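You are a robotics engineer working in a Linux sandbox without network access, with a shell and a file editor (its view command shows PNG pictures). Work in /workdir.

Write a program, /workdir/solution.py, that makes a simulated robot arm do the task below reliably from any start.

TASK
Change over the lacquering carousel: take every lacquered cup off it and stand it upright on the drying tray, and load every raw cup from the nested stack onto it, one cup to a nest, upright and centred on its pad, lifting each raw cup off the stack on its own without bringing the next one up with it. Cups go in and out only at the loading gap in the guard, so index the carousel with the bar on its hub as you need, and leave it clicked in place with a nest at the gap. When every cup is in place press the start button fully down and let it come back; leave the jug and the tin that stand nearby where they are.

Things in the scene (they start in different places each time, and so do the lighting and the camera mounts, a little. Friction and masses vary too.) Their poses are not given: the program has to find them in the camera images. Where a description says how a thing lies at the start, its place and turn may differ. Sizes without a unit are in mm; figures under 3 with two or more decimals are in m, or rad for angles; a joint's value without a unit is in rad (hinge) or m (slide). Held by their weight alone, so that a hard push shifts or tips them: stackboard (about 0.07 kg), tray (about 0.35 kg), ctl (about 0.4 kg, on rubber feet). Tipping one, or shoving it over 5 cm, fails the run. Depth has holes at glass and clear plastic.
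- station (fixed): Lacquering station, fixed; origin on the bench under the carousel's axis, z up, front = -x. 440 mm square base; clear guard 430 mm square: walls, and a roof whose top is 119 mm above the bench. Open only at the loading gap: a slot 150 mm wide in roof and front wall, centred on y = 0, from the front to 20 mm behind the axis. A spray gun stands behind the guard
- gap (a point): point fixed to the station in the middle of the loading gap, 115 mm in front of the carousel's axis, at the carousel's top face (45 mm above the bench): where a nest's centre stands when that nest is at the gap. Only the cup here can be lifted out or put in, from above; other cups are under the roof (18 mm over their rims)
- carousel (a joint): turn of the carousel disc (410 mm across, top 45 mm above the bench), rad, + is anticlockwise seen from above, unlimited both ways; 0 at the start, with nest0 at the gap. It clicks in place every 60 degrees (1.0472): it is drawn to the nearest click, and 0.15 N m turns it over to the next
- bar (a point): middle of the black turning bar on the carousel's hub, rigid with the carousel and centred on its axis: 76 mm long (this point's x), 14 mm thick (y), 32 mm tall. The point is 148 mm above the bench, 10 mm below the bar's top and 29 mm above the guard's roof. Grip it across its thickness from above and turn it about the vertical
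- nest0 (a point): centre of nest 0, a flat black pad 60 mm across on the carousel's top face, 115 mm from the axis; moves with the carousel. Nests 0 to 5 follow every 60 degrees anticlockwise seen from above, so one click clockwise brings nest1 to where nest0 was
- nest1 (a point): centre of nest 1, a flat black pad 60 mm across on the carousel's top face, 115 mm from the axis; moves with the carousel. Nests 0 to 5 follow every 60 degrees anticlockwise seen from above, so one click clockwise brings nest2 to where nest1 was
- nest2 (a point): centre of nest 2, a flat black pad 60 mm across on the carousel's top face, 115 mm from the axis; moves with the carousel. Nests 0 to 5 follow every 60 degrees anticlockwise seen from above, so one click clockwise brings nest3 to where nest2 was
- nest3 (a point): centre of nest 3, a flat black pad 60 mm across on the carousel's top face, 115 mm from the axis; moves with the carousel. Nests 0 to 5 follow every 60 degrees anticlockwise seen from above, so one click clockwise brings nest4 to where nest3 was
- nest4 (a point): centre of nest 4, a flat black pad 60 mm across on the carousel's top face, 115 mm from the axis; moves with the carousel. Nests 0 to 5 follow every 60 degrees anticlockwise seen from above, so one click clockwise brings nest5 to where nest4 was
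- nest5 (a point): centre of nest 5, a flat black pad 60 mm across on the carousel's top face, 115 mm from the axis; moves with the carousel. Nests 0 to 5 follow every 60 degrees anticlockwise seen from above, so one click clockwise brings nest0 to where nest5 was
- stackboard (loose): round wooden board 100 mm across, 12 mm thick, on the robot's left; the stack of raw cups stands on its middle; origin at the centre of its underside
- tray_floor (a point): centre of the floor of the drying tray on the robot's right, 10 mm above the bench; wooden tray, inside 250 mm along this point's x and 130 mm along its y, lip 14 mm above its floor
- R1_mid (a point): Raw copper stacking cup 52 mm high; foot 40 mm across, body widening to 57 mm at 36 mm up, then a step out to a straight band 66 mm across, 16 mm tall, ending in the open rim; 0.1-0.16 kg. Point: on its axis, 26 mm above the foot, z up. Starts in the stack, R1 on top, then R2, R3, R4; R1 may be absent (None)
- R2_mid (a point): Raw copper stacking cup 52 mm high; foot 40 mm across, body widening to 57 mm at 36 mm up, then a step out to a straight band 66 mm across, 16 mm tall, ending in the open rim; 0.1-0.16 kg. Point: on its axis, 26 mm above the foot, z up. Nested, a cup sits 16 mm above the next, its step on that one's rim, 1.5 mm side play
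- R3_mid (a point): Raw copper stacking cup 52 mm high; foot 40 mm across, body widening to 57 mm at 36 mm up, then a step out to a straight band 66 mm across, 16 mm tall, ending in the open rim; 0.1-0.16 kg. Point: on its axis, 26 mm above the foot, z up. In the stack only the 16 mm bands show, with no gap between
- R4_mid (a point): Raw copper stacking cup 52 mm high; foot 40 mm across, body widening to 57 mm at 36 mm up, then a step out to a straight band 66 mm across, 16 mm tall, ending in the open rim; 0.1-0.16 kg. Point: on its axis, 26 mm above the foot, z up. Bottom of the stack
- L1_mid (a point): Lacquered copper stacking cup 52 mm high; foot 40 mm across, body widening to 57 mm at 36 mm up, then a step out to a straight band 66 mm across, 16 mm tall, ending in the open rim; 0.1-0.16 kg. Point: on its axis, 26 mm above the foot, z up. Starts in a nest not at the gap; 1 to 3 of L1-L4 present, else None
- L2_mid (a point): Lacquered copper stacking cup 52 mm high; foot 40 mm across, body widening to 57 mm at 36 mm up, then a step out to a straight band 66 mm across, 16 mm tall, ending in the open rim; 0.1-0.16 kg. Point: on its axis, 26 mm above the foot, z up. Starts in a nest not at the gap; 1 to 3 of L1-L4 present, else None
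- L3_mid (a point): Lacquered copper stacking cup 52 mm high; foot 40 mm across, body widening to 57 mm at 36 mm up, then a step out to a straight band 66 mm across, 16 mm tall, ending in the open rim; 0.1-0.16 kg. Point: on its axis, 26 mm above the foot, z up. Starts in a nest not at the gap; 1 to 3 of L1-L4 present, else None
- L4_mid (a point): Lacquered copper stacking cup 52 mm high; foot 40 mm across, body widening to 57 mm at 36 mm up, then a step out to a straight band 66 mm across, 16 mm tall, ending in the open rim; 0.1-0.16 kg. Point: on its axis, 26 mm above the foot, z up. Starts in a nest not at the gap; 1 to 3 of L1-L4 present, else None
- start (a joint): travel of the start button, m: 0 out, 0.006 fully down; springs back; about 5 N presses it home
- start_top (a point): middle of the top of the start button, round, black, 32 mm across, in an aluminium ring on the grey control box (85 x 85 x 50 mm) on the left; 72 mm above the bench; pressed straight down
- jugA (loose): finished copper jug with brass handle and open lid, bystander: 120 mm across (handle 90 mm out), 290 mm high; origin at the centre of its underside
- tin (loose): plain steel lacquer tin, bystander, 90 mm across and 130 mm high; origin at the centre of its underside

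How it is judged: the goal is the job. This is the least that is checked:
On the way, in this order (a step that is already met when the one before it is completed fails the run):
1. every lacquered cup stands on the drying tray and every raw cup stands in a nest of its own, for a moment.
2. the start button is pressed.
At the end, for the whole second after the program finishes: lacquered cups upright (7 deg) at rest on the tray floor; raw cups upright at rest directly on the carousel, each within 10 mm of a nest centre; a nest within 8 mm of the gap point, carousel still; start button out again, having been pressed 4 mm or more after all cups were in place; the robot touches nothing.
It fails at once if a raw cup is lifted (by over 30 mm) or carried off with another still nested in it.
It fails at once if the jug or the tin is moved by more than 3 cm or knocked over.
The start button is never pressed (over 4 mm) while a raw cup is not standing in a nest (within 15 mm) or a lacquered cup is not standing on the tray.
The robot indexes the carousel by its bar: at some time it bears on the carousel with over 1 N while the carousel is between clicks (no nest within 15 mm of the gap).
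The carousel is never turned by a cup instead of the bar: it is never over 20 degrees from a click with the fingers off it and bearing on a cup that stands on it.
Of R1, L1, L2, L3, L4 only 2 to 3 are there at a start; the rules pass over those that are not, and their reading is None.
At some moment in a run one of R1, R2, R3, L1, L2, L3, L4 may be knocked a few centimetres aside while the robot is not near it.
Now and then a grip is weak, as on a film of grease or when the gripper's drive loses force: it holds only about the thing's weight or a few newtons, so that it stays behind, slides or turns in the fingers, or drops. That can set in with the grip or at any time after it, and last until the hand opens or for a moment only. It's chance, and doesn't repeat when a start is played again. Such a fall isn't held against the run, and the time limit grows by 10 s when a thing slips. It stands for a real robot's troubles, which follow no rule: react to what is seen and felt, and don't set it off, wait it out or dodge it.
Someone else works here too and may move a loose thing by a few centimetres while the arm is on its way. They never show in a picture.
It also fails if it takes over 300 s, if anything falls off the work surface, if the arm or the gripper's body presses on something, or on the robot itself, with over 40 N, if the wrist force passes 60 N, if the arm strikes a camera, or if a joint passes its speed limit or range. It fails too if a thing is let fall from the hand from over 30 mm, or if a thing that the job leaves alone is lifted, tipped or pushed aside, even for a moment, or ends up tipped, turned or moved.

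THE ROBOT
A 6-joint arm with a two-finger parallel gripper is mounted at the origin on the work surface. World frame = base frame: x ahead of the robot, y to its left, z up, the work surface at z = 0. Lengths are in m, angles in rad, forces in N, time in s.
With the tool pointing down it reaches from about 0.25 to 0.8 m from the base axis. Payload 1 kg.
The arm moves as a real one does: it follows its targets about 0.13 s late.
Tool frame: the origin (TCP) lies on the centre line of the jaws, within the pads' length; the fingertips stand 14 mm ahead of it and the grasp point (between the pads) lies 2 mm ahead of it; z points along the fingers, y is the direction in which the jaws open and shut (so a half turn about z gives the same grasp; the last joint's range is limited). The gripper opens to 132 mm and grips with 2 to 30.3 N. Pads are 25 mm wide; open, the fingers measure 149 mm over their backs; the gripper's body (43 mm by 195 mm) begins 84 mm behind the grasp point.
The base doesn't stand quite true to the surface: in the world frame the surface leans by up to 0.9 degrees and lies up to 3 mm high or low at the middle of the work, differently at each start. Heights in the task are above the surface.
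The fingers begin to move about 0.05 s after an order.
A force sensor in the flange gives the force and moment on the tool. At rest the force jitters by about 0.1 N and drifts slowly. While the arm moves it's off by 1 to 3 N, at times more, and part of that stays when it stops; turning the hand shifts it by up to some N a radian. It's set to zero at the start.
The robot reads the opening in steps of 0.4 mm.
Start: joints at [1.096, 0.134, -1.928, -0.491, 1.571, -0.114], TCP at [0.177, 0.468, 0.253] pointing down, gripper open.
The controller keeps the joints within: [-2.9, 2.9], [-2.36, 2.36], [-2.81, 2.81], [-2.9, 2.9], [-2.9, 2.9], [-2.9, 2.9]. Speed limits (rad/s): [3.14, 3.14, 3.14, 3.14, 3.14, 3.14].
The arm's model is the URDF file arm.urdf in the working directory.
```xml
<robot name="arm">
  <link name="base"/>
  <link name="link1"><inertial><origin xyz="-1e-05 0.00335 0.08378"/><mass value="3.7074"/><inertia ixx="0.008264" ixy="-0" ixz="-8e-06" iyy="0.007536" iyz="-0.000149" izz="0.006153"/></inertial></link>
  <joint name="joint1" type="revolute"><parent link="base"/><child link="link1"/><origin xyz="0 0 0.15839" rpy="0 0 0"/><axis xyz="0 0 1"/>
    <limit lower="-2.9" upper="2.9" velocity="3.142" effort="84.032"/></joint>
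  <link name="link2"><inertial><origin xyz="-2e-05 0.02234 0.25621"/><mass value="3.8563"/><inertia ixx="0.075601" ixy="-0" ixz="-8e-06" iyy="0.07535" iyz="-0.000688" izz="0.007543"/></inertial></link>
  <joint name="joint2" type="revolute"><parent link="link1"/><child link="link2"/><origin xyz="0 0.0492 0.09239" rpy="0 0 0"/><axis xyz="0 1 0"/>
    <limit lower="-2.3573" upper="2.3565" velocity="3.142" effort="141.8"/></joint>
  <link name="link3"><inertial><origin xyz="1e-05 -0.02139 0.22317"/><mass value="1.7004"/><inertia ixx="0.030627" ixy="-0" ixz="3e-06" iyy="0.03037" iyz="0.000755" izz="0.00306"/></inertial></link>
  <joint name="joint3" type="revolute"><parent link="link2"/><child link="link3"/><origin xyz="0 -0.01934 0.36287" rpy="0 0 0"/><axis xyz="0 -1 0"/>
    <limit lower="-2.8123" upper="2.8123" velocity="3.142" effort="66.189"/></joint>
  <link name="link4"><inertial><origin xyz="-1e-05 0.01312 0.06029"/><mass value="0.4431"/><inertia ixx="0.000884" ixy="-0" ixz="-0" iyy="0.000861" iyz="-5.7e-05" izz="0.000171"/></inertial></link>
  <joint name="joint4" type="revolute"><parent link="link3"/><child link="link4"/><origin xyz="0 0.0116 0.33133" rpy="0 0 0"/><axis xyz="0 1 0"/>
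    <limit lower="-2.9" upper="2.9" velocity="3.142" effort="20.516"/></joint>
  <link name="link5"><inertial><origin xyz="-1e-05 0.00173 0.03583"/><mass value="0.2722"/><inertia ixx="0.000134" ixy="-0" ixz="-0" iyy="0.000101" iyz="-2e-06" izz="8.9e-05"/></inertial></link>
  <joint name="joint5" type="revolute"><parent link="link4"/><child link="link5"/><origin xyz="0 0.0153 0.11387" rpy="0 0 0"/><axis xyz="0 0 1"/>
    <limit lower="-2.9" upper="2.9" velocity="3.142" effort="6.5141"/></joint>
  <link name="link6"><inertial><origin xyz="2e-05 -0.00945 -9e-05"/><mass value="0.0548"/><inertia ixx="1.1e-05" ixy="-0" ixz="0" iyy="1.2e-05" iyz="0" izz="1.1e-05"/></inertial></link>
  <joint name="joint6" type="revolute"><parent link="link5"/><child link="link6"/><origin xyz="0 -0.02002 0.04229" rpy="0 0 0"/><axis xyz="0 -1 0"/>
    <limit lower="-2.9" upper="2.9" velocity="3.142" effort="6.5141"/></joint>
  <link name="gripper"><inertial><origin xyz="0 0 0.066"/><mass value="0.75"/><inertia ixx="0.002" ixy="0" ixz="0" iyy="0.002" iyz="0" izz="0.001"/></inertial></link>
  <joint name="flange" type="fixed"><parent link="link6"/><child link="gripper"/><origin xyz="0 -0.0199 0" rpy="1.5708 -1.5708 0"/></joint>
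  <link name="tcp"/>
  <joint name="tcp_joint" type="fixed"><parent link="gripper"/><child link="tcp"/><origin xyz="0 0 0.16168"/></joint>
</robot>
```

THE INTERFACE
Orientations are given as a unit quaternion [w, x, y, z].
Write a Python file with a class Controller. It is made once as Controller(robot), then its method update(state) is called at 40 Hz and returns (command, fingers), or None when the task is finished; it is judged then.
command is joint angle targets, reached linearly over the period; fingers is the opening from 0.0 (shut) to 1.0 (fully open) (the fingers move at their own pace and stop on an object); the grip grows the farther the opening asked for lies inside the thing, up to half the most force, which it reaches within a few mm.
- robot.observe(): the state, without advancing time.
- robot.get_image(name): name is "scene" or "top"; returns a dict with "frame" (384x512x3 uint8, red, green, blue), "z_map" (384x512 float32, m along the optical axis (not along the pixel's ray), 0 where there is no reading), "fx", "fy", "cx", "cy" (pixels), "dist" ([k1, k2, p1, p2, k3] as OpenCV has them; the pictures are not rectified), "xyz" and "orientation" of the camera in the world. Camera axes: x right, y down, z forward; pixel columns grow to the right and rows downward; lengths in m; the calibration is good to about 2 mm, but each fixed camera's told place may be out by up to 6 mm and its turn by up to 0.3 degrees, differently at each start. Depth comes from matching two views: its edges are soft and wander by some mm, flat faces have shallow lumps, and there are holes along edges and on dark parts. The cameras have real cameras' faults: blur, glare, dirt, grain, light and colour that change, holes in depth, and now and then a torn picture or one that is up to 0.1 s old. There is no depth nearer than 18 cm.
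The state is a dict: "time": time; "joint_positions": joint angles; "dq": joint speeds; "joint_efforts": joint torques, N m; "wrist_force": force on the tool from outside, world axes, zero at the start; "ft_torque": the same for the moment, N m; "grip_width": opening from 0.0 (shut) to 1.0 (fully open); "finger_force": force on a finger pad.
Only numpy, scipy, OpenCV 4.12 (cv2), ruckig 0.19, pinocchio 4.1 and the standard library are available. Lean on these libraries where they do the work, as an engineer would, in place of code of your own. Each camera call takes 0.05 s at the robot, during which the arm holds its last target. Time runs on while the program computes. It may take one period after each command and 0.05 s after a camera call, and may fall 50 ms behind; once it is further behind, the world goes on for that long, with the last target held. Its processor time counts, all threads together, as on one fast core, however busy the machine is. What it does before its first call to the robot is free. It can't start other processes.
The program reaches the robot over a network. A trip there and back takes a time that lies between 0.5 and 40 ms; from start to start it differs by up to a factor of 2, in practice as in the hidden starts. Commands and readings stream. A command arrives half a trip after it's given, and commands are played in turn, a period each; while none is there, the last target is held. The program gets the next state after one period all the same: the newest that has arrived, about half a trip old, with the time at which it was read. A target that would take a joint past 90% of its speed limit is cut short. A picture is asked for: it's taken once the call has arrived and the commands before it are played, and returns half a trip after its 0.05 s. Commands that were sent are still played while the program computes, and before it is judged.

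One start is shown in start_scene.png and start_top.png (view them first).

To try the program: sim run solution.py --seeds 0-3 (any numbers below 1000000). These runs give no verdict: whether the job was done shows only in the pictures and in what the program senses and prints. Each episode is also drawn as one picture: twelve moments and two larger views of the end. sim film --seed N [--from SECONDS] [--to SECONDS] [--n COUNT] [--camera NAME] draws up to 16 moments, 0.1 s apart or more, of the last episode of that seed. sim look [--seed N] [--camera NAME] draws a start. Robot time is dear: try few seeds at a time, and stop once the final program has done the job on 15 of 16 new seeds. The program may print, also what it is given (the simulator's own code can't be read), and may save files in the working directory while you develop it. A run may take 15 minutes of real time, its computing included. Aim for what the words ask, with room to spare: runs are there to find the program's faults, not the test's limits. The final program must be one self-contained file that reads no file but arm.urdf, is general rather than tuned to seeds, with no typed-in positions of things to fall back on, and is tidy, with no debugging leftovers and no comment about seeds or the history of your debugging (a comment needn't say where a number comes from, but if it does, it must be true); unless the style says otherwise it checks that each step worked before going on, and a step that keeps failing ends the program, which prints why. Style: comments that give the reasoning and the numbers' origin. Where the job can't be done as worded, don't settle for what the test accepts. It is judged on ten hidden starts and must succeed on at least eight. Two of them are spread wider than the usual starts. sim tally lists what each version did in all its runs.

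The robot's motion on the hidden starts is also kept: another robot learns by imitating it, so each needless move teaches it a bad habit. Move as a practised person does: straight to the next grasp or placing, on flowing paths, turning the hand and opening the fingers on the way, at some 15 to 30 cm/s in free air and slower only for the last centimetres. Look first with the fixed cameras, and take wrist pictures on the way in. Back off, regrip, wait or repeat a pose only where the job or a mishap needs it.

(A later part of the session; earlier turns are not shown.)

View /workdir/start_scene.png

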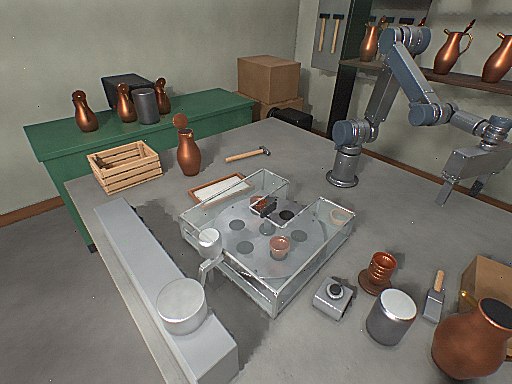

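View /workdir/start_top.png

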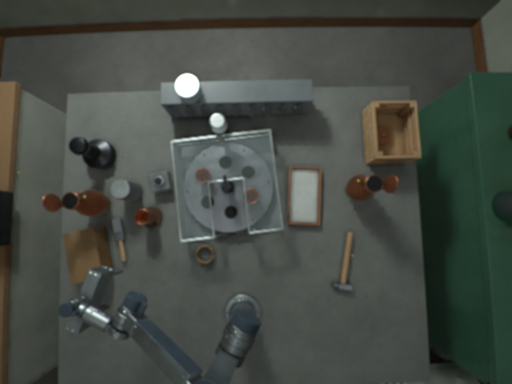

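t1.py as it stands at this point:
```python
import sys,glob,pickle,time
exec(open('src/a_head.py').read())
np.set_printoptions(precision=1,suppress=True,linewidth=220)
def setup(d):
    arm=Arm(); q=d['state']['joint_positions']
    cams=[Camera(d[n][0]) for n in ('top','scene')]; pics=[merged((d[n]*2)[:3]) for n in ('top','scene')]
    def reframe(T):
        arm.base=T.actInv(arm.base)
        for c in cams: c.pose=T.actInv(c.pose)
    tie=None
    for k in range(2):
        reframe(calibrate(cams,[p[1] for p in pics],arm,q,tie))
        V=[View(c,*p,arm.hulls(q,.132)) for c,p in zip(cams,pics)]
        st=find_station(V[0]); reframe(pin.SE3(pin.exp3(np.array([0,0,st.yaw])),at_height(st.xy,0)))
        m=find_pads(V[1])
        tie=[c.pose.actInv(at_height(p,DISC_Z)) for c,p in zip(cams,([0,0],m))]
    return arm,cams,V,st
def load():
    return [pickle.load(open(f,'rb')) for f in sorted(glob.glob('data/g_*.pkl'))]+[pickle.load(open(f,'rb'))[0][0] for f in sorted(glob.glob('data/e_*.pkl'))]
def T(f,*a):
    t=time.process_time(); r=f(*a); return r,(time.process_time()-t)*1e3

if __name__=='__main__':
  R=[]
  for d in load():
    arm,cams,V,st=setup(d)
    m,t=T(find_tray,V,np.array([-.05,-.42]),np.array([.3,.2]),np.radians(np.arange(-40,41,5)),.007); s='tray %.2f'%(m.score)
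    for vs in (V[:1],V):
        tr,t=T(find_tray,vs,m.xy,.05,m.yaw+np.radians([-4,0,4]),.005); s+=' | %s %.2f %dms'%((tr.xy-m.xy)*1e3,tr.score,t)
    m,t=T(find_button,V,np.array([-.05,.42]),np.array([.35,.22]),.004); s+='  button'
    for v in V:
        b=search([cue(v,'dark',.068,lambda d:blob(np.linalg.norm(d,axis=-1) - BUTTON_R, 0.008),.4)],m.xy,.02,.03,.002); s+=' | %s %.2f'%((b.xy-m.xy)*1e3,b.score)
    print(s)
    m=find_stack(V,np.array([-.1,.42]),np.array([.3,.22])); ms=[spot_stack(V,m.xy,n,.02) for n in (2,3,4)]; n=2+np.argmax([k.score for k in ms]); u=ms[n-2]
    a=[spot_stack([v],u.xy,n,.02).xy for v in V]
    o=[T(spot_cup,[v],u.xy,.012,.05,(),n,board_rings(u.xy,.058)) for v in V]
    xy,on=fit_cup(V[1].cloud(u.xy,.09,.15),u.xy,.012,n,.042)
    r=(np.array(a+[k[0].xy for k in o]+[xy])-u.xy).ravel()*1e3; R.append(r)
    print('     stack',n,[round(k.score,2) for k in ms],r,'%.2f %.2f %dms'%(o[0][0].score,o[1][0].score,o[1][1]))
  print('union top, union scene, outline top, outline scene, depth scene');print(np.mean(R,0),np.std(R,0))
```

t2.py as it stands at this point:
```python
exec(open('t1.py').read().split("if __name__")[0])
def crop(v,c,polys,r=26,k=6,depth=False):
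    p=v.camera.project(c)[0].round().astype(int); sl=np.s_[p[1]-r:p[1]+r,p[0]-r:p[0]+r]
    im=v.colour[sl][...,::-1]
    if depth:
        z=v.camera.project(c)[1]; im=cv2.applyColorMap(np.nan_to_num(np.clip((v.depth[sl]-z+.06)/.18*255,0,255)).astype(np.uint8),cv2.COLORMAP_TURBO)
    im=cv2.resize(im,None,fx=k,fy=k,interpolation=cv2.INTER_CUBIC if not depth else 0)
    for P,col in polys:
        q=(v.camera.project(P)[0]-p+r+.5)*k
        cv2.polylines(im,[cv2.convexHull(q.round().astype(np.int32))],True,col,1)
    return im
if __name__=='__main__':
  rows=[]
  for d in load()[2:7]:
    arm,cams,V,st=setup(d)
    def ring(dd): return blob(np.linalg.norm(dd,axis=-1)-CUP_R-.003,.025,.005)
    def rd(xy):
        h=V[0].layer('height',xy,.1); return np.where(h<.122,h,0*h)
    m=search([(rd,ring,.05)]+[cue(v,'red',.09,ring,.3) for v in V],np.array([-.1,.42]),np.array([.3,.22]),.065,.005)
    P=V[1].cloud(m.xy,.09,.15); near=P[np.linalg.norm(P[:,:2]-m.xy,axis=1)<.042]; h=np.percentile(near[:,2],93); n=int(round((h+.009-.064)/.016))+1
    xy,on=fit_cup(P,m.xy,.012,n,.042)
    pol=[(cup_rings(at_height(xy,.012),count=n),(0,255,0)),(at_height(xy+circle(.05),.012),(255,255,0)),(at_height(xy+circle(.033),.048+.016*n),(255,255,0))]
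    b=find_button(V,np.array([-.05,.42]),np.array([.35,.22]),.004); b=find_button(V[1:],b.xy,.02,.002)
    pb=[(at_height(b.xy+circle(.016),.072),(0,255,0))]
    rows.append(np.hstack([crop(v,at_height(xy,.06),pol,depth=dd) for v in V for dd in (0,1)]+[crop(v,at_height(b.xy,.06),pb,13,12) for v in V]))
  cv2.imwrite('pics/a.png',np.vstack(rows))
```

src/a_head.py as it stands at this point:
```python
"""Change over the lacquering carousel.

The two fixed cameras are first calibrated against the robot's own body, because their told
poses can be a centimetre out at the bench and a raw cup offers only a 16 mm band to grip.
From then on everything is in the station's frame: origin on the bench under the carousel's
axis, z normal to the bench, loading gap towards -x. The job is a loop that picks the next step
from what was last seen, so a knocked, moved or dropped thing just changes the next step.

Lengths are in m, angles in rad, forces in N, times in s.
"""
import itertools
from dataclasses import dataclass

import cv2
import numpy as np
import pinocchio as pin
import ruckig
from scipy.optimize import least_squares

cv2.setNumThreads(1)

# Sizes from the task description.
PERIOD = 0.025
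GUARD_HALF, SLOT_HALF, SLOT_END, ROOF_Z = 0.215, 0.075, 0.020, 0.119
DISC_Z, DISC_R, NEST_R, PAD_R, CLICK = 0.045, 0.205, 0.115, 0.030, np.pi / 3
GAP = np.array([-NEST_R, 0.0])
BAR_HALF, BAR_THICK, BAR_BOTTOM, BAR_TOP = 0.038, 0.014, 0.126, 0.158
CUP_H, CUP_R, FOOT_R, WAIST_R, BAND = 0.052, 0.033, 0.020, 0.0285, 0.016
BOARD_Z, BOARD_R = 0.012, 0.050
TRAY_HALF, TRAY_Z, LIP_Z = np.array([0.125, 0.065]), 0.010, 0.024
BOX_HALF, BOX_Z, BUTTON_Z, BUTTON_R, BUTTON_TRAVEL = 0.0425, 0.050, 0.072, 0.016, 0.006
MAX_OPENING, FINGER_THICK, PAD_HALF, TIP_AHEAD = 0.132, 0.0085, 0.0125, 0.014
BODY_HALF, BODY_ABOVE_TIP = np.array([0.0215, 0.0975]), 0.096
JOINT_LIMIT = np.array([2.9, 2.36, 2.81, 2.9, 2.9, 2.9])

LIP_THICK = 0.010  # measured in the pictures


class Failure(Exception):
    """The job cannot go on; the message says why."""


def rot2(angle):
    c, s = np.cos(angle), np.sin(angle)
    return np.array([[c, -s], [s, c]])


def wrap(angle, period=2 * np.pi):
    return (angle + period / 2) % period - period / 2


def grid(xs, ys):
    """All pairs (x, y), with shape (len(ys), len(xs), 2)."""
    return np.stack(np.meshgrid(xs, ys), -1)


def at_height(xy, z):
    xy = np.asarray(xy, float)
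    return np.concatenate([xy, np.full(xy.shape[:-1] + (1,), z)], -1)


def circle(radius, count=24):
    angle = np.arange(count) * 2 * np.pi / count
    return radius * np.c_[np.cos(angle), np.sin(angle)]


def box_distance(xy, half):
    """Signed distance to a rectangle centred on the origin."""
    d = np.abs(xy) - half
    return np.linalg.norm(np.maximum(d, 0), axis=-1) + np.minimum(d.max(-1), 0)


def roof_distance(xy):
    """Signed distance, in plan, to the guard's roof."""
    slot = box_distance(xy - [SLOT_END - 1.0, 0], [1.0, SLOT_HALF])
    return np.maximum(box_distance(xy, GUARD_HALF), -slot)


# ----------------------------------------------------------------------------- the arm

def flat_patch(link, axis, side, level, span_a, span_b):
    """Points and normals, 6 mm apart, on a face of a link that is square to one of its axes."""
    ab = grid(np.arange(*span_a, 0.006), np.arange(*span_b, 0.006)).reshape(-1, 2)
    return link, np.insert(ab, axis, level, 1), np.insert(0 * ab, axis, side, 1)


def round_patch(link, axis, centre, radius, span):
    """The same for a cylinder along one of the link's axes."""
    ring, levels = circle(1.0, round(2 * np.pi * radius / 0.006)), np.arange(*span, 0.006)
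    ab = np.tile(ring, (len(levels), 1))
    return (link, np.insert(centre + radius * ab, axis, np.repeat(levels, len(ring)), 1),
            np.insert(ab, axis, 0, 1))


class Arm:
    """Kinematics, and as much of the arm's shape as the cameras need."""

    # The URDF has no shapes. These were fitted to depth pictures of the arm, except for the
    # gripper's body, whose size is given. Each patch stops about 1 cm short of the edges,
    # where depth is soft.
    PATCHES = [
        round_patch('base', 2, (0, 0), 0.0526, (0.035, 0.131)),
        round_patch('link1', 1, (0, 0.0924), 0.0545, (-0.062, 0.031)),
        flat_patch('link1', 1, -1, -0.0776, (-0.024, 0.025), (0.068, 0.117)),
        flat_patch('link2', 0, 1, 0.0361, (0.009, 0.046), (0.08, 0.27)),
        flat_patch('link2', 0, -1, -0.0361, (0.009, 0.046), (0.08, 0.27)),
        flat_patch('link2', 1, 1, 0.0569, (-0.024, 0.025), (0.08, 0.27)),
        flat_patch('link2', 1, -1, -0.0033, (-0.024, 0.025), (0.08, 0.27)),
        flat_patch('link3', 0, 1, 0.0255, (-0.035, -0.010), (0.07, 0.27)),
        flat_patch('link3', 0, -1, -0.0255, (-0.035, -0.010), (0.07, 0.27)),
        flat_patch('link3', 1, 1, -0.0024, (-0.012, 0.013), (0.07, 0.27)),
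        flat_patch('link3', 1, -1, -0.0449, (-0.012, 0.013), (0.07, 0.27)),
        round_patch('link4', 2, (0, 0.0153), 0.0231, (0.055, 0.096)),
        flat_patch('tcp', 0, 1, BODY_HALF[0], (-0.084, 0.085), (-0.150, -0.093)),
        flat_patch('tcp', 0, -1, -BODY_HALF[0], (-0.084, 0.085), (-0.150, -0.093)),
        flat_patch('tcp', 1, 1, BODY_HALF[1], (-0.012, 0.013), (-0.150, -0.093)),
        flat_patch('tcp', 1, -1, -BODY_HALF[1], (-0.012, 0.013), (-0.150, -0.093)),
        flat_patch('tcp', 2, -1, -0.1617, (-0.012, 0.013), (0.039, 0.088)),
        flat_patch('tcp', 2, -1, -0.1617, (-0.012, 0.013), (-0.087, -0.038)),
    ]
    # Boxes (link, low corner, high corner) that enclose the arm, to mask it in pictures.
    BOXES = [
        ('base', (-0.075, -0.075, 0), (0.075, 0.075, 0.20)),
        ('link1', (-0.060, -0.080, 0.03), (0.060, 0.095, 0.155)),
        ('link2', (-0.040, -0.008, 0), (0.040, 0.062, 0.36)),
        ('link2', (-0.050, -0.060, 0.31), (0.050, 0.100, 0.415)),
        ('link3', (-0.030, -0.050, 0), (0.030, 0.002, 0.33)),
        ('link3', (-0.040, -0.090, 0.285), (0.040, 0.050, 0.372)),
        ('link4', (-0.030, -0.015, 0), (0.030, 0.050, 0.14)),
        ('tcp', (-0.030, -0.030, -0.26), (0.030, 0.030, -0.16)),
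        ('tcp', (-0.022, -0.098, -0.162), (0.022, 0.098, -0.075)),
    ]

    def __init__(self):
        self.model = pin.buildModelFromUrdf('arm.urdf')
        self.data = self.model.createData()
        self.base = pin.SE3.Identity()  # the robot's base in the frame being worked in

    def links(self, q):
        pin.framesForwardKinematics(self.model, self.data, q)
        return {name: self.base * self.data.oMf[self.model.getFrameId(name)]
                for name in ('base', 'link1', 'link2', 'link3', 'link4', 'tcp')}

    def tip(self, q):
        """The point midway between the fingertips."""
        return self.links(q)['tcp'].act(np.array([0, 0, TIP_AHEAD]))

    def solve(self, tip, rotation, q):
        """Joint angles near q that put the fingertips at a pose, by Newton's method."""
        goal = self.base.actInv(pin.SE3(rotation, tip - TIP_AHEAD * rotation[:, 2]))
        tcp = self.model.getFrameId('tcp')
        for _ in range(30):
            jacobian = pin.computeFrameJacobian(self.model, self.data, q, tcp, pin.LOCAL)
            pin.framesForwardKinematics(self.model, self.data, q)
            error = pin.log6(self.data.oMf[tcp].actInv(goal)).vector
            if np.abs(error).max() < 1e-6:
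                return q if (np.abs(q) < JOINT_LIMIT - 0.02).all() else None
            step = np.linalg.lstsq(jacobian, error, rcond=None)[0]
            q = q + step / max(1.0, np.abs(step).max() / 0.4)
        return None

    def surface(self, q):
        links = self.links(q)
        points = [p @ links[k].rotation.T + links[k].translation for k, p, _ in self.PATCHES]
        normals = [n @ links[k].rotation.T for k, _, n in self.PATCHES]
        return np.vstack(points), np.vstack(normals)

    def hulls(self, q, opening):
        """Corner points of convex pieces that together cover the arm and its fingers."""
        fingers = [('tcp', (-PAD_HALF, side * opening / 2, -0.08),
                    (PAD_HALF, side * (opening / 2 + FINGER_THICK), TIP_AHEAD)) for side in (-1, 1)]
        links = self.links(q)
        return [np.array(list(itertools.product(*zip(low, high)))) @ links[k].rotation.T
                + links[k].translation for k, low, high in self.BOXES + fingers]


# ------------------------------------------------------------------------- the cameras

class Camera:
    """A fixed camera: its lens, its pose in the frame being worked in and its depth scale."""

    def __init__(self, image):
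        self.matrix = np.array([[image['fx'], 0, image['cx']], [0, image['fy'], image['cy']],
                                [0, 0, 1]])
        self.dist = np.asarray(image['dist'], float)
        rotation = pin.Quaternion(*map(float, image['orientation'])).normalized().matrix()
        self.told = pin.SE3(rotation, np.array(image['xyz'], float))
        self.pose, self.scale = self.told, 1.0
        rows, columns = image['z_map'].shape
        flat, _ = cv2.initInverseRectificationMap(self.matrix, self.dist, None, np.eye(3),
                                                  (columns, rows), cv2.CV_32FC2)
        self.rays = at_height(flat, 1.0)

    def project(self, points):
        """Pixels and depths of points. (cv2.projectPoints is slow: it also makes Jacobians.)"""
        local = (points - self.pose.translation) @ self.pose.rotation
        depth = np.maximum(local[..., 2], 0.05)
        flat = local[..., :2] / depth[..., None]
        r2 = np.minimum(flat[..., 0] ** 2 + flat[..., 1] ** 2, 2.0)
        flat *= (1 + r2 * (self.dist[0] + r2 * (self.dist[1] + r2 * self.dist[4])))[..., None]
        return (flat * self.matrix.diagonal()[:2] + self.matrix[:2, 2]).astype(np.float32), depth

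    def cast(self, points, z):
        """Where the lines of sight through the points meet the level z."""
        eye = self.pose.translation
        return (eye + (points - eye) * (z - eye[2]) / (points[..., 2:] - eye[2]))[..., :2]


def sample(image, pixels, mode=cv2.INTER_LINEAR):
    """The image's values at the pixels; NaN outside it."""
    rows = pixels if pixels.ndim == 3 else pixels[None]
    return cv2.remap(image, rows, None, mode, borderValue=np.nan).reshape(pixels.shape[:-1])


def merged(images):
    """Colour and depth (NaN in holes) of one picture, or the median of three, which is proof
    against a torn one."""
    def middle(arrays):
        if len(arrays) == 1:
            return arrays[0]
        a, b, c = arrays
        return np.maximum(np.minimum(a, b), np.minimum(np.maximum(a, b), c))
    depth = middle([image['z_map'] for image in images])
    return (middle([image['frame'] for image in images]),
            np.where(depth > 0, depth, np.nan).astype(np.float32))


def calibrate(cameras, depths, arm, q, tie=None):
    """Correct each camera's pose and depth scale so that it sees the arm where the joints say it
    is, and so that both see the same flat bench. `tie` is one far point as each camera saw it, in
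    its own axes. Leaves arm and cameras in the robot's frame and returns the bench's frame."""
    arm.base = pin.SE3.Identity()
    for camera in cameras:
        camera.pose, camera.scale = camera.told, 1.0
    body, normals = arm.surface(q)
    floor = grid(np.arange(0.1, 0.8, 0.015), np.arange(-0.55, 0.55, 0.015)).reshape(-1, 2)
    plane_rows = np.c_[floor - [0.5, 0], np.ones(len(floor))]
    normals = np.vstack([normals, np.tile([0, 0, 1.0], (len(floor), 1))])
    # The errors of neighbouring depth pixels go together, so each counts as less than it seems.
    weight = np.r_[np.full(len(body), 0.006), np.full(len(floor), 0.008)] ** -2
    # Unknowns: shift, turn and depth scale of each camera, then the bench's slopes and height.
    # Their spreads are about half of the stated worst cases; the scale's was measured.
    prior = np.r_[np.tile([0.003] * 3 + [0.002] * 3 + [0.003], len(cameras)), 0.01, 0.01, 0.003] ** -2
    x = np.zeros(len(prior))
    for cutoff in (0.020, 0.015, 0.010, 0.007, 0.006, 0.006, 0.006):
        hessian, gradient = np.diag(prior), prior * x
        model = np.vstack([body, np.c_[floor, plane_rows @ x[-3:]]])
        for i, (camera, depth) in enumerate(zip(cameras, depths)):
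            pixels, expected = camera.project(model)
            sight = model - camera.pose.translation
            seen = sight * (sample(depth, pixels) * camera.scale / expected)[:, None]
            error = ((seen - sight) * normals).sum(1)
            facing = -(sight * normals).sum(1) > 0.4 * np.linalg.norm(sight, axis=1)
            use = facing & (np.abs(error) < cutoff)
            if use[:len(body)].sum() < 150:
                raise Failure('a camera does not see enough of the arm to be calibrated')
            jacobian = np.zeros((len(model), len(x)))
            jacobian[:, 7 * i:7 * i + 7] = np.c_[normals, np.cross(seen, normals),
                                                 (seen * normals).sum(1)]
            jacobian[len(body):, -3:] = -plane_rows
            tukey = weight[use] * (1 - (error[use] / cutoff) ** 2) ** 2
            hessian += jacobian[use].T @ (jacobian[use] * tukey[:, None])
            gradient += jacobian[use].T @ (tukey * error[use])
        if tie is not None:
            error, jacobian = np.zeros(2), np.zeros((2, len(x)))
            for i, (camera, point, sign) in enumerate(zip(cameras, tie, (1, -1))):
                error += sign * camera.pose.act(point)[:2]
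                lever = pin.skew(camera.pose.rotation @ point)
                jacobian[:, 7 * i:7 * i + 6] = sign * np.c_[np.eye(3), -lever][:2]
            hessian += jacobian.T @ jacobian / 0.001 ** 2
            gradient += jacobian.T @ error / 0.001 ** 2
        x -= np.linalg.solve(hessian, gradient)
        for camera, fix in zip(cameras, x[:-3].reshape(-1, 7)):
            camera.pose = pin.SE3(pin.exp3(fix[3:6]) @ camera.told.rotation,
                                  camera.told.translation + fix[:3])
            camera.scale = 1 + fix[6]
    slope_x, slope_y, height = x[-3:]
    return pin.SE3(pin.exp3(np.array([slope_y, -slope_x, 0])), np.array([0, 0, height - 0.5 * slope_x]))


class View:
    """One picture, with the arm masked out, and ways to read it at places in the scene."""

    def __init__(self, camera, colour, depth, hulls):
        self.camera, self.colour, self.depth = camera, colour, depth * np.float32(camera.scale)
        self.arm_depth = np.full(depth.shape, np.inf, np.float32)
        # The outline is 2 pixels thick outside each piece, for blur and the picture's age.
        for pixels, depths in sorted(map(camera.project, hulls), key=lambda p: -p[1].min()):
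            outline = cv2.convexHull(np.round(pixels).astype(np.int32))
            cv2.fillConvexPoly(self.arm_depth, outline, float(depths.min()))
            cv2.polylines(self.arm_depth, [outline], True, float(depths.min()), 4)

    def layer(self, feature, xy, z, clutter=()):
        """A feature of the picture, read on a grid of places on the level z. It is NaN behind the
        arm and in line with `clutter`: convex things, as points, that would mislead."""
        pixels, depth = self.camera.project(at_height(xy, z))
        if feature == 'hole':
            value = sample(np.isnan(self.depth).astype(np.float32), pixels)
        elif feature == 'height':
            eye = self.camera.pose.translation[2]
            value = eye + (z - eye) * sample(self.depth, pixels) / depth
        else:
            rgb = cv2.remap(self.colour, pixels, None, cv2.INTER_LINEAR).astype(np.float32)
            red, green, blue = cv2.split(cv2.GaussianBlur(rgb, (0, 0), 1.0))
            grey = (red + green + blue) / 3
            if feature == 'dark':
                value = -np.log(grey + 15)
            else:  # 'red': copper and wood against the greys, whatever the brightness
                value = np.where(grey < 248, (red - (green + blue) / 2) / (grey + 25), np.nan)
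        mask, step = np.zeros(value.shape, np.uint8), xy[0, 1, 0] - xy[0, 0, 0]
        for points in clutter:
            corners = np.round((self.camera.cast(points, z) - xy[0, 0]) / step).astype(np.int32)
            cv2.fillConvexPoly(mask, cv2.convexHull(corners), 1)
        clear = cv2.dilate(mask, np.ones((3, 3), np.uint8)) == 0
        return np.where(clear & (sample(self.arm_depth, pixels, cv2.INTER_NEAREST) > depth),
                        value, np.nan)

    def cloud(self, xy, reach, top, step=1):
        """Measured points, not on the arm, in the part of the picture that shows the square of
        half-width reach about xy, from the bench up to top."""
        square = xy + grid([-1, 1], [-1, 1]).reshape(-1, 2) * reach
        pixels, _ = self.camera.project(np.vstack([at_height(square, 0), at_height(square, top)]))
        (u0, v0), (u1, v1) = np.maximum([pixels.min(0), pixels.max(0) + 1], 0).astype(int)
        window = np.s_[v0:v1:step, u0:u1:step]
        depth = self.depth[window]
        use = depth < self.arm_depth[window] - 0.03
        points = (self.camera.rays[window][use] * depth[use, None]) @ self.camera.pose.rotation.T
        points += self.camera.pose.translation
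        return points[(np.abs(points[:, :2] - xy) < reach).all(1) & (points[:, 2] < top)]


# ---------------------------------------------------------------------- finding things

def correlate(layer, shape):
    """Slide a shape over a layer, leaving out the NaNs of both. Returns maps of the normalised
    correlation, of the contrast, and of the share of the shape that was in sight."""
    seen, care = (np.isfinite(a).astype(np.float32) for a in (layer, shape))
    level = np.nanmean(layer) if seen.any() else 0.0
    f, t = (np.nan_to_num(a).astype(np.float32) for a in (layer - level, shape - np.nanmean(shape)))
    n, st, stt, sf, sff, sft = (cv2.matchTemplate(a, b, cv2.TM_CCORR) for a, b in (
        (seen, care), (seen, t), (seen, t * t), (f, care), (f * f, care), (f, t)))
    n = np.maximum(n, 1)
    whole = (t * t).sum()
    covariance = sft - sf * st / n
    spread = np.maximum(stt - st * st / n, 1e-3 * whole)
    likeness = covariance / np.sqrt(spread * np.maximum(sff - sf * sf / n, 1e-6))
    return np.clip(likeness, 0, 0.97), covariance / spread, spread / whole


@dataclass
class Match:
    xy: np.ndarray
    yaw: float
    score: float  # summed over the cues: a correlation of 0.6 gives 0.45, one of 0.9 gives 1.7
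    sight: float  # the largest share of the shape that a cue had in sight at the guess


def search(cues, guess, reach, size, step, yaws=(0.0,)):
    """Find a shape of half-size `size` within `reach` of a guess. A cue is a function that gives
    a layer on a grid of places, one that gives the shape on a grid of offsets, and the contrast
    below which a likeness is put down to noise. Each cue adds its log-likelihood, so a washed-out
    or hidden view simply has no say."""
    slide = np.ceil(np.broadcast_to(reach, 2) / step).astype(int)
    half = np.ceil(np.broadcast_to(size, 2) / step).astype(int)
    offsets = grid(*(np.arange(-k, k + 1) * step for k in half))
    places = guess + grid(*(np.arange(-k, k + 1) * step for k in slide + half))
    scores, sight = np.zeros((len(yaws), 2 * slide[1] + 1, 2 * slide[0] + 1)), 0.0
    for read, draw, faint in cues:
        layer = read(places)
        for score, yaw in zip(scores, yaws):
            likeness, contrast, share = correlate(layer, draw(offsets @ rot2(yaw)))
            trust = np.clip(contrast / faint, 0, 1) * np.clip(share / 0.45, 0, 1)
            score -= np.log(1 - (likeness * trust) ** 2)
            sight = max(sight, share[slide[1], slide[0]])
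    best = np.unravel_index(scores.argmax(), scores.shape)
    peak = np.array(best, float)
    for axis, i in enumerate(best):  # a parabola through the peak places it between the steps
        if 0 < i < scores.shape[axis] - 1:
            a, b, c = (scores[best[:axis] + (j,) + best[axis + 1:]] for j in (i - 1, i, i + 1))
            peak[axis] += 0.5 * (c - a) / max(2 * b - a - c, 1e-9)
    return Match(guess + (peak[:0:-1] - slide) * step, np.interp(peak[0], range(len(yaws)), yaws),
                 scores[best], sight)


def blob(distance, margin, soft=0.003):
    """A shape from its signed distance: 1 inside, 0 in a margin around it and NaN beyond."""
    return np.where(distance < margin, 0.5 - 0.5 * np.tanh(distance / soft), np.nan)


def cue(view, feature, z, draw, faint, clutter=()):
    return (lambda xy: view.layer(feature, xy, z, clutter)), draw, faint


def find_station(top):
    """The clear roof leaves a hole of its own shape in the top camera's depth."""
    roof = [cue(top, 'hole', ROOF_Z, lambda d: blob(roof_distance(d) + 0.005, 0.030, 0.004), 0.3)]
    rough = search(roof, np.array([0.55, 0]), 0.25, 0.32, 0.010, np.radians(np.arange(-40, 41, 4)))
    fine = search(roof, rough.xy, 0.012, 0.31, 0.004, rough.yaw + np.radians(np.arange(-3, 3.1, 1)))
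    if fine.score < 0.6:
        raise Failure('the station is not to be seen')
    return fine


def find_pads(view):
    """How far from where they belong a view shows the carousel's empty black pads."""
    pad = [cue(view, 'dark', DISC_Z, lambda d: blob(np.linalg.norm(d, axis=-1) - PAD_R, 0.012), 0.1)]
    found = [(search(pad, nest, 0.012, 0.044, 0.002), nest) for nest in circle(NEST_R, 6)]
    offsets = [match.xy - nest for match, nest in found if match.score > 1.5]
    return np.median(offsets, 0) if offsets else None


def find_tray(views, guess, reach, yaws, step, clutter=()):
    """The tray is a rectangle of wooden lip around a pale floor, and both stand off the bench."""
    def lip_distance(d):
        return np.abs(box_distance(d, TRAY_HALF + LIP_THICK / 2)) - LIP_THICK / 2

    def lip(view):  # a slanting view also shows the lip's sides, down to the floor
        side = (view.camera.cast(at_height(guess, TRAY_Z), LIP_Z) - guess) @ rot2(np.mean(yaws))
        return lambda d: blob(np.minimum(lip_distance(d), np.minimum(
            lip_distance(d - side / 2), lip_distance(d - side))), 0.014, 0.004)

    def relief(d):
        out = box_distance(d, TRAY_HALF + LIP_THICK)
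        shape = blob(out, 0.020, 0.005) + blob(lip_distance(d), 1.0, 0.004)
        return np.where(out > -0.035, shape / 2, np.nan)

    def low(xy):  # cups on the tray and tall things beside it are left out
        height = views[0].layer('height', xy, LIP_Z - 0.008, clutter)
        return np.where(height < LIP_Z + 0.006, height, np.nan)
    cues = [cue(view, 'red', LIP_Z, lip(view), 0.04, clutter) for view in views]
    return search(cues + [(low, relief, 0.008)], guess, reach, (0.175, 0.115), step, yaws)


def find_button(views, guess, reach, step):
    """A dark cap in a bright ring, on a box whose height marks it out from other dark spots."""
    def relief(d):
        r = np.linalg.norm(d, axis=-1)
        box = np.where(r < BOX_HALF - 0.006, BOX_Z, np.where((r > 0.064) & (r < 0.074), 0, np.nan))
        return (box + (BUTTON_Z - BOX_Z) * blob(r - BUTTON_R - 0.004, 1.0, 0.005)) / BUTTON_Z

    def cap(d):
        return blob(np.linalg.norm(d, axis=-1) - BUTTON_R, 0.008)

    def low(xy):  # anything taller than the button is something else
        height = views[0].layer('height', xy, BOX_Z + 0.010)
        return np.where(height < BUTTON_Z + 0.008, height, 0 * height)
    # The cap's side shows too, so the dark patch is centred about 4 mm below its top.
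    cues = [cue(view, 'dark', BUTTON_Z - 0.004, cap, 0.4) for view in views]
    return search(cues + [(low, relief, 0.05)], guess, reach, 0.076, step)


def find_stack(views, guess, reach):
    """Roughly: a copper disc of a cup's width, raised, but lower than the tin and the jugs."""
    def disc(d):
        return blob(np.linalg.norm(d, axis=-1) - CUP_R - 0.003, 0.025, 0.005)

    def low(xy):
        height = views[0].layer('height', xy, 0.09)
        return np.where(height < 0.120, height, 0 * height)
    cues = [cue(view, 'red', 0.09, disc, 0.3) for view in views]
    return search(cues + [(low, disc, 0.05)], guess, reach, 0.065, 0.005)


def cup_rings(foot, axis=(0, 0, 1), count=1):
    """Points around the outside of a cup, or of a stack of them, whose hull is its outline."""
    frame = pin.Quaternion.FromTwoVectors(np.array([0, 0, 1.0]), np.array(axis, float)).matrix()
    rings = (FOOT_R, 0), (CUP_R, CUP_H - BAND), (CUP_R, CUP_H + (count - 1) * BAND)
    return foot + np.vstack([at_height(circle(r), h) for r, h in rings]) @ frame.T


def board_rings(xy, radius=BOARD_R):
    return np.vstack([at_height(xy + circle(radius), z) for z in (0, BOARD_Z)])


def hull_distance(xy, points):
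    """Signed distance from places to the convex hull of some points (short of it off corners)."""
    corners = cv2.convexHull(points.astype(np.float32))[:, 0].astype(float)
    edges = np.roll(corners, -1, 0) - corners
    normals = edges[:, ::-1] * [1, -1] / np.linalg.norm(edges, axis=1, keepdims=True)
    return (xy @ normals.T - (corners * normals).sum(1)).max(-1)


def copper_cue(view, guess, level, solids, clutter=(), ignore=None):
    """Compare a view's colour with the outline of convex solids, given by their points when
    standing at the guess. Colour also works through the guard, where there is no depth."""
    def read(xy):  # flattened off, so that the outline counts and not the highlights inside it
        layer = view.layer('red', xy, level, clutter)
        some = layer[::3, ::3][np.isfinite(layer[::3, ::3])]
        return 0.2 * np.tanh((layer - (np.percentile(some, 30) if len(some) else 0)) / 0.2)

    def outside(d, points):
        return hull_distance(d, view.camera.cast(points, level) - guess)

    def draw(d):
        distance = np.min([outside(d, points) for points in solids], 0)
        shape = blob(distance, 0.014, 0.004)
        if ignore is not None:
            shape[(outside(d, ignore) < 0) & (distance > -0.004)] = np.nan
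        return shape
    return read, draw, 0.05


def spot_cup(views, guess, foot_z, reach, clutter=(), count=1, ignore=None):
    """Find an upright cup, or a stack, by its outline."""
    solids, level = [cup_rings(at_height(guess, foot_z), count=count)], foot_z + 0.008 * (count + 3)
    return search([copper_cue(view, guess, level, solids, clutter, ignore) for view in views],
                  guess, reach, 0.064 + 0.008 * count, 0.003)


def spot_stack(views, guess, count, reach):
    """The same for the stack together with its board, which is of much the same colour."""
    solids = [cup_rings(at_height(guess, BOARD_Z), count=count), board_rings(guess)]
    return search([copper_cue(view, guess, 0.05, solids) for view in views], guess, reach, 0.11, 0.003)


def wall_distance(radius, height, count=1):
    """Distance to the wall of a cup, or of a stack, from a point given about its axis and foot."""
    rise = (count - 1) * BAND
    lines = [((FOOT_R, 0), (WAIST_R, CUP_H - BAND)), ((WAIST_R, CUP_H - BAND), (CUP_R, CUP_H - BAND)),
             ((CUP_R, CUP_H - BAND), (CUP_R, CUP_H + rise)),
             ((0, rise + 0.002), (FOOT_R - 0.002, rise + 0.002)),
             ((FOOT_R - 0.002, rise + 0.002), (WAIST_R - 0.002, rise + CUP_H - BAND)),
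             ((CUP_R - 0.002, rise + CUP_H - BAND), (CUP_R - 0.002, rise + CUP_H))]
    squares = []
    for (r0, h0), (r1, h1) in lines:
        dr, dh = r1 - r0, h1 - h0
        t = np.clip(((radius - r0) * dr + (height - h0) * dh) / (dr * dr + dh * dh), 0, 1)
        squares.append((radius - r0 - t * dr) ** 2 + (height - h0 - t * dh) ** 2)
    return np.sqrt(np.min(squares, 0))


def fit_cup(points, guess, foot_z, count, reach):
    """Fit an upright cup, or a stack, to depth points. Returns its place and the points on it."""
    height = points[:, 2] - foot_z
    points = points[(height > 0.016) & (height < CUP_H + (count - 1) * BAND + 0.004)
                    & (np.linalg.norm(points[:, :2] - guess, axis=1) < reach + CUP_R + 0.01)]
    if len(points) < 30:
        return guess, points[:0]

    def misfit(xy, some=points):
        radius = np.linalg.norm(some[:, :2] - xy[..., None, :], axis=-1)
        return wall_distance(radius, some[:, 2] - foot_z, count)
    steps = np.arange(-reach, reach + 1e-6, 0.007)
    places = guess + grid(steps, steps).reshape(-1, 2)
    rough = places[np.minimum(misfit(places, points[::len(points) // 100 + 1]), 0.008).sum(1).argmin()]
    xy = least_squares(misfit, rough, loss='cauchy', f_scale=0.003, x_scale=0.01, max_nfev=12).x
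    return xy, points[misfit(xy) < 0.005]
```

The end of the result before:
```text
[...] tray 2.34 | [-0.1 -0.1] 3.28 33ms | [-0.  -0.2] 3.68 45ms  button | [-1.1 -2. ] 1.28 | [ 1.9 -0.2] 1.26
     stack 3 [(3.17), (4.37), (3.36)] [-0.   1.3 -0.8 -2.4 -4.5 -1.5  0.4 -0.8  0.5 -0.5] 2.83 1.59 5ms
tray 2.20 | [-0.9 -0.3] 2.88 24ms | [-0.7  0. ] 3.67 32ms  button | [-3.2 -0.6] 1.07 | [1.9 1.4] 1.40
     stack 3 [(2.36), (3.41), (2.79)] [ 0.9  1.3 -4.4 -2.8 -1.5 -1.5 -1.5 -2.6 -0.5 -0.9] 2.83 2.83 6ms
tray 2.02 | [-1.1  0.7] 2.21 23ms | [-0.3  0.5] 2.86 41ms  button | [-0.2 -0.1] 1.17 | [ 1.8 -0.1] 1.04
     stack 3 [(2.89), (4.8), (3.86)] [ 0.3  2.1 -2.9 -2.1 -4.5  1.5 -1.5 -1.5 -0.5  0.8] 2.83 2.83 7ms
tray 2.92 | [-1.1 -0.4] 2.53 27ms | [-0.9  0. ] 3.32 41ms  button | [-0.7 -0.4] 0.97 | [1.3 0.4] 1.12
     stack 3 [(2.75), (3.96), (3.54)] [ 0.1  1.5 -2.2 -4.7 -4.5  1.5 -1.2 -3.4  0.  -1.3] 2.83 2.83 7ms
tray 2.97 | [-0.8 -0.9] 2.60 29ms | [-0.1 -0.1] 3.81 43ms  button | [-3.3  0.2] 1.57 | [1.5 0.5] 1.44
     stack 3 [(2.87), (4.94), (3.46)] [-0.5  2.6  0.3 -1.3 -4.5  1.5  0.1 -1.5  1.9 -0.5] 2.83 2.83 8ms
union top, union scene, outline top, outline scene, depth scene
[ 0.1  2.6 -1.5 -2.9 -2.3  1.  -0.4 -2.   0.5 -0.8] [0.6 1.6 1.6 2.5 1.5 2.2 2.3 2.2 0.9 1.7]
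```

```bash
cd /workdir; sed -i 's/np.clip(likeness, 0, 0.97)/np.clip(likeness, 0, 1)/; s/score -= np.log(1 - (likeness \* trust) \*\* 2)/score -= np.log(1 - 0.98 * (likeness * trust) ** 2)/' src/a_head.py
python3 - <<'E'
s=open('t2.py').read()
a=s.index("    def ring"); b=s.index("    pol=")
s=s[:a]+"""    m=find_stack(V,np.array([-.1,.42]),np.array([.3,.22])); ms=[spot_stack(V,m.xy,n,.02) for n in (2,3,4)]; n=2+np.argmax([k.score for k in ms]); u=ms[n-2]
    xy,on=fit_cup(V[1].cloud(u.xy,.09,.15),u.xy,.012,n,.042)
"""+s[b:]
s=s.replace("load()[2:7]","[load()[i] for i in (1,7,9,12,17)]").replace("[crop(v,at_height(b.xy,.06),pb,13,12) for v in V]","[cv2.resize(cv2.applyColorMap(np.nan_to_num(np.clip(v.layer('red',xy+grid(*[np.arange(-.12,.12,.002)]*2),.05)*300+60,0,255)).astype(np.uint8),20),(312,312)) for v in V]")
open('t2.py','w').write(s)
E
export OMP_NUM_THREADS=1 OPENBLAS_NUM_THREADS=1; python3 t1.py | sed 's/np.float64//g' | grep -v tray; python3 t2.py
```

View /workdir/pics/a.png

```text
     stack 3 [(2.95), (4.86), (3.43)] [ 0.5  2.8 -0.4 -1.  -2.1  0.6 -0.5 -0.2  0.2  0.2] 3.31 3.19 6ms
     stack 4 [(1.02), (1.54), (2.42)] [-0.5  6.4 -1.1 -1.8 -0.   4.9  2.8 -0.1  2.6  0.1] 2.27 2.97 7ms
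     stack 4 [(2.11), (2.79), (4.01)] [-0.5  2.5 -0.4 -3.2 -3.   2.2  2.8 -0.8  1.  -2.8] 3.42 1.97 6ms
     stack 4 [(2.32), (2.99), (4.74)] [ 0.2  2.1  0.2 -0.8 -1.8  0.7 -0.  -0.1  0.9  0. ] 3.31 3.07 9ms
     stack 3 [(2.23), (3.72), (3.16)] [-0.4  3.7 -0.5 -2.2 -1.7  3.1  1.  -0.8  1.4 -0.3] 3.64 3.04 8ms
     stack 3 [(2.69), (4.42), (3.48)] [ 0.3  2.1 -0.5 -1.3 -2.1  1.1  0.2 -0.2  0.3 -0.3] 3.27 3.14 5ms
     stack 4 [(1.61), (2.11), (3.46)] [-0.5  4.5 -0.8 -1.8 -2.3  3.2  0.5 -0.8  0.4  0.2] 3.41 2.64 6ms
     stack 4 [(1.15), (1.71), (2.38)] [-0.1  0.6 -3.6 -9.1 -0.4  0.6 -4.7 -8.8 -0.4 -4.5] 2.87 1.32 5ms
     stack 3 [(2.0), (3.68), (2.97)] [ 1.8  5.1 -1.6 -0.9  0.5  4.  -0.9 -0.3  0.7  1.4] 3.42 2.99 5ms
     stack 4 [(1.12), (1.67), (2.32)] [ 0.1  1.3 -5.5 -9.2 -0.7  1.2 -2.3 -5.9  1.1 -5.2] 2.40 2.62 6ms
     stack 4 [(1.67), (2.24), (3.71)] [ 0.   3.7 -0.  -0.9 -0.7  1.   1.7 -0.1  1.   0.6] 3.10 2.77 6ms
     stack 3 [(2.51), (4.05), (3.38)] [ 1.2  2.2 -3.1 -2.4 -0.2  1.5 -0.7 -1.4  0.8 -0.9] 3.06 2.72 8ms
     stack 4 [(1.75), (2.35), (2.37)] [ 0.1  0.5  0.4 -5.1 -1.2 -3.8  6.7 -3.5 -1.6  0.1] 2.43 0.67 6ms
     stack 4 [(1.8), (2.23), (4.08)] [ 0.4  4.9 -0.3 -1.  -0.3  3.9 -0.2 -0.5  0.5 -0.3] 3.05 2.83 6ms
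     stack 3 [(2.93), (4.02), (3.14)] [-0.   1.5 -0.8 -2.3 -2.1  0.2  0.4 -0.7  0.5 -0.5] 3.60 1.52 5ms
     stack 3 [(2.24), (3.21), (2.66)] [ 0.9  1.5 -4.3 -2.7 -0.8 -0.2 -1.1 -2.3 -0.4 -0.8] 3.17 2.67 6ms
     stack 3 [(2.72), (4.4), (3.59)] [ 0.2  2.6 -3.  -2.  -2.9  2.3 -0.2 -0.6 -0.5  0.9] 3.51 2.96 7ms
     stack 3 [(2.56), (3.74), (3.3)] [-0.1  1.7 -2.3 -4.6 -2.3  0.8 -1.2 -3.3 -0.1 -1.2] 3.40 2.59 6ms
     stack 3 [(2.74), (4.57), (3.27)] [-0.5  2.5  0.4 -1.2 -2.5  0.5  0.9 -0.6  1.9 -0.4] 3.23 3.02 7ms
union top, union scene, outline top, outline scene, depth scene
[ 0.2  2.7 -1.4 -2.8 -1.4  1.5  0.3 -1.6  0.5 -0.7] [0.6 1.6 1.7 2.5 1.  1.9 2.3 2.2 0.9 1.7]
```

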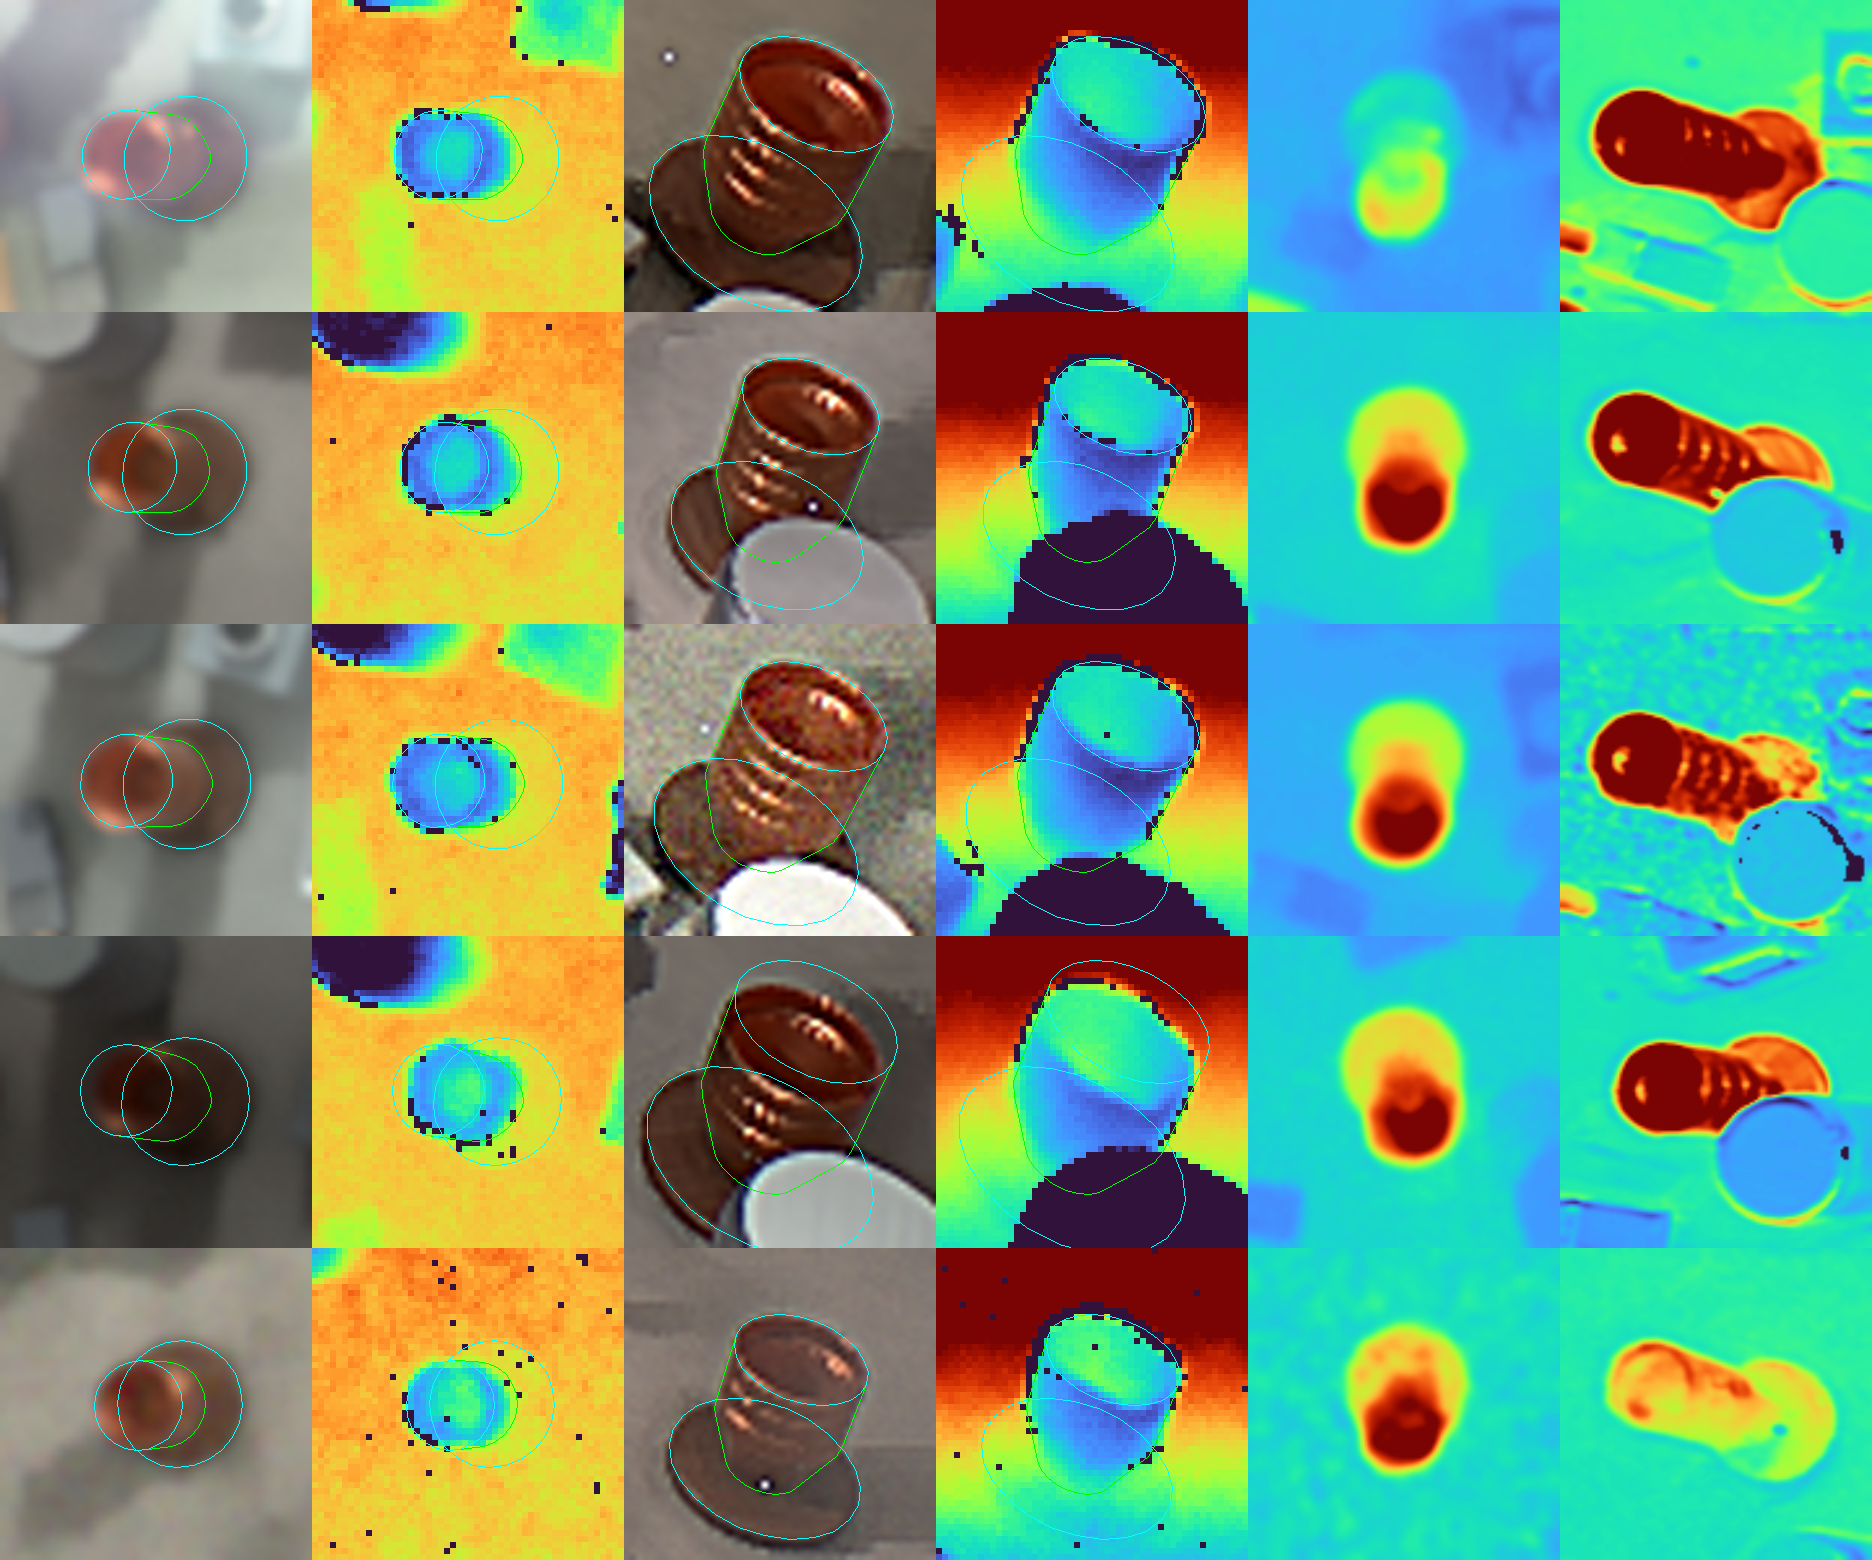

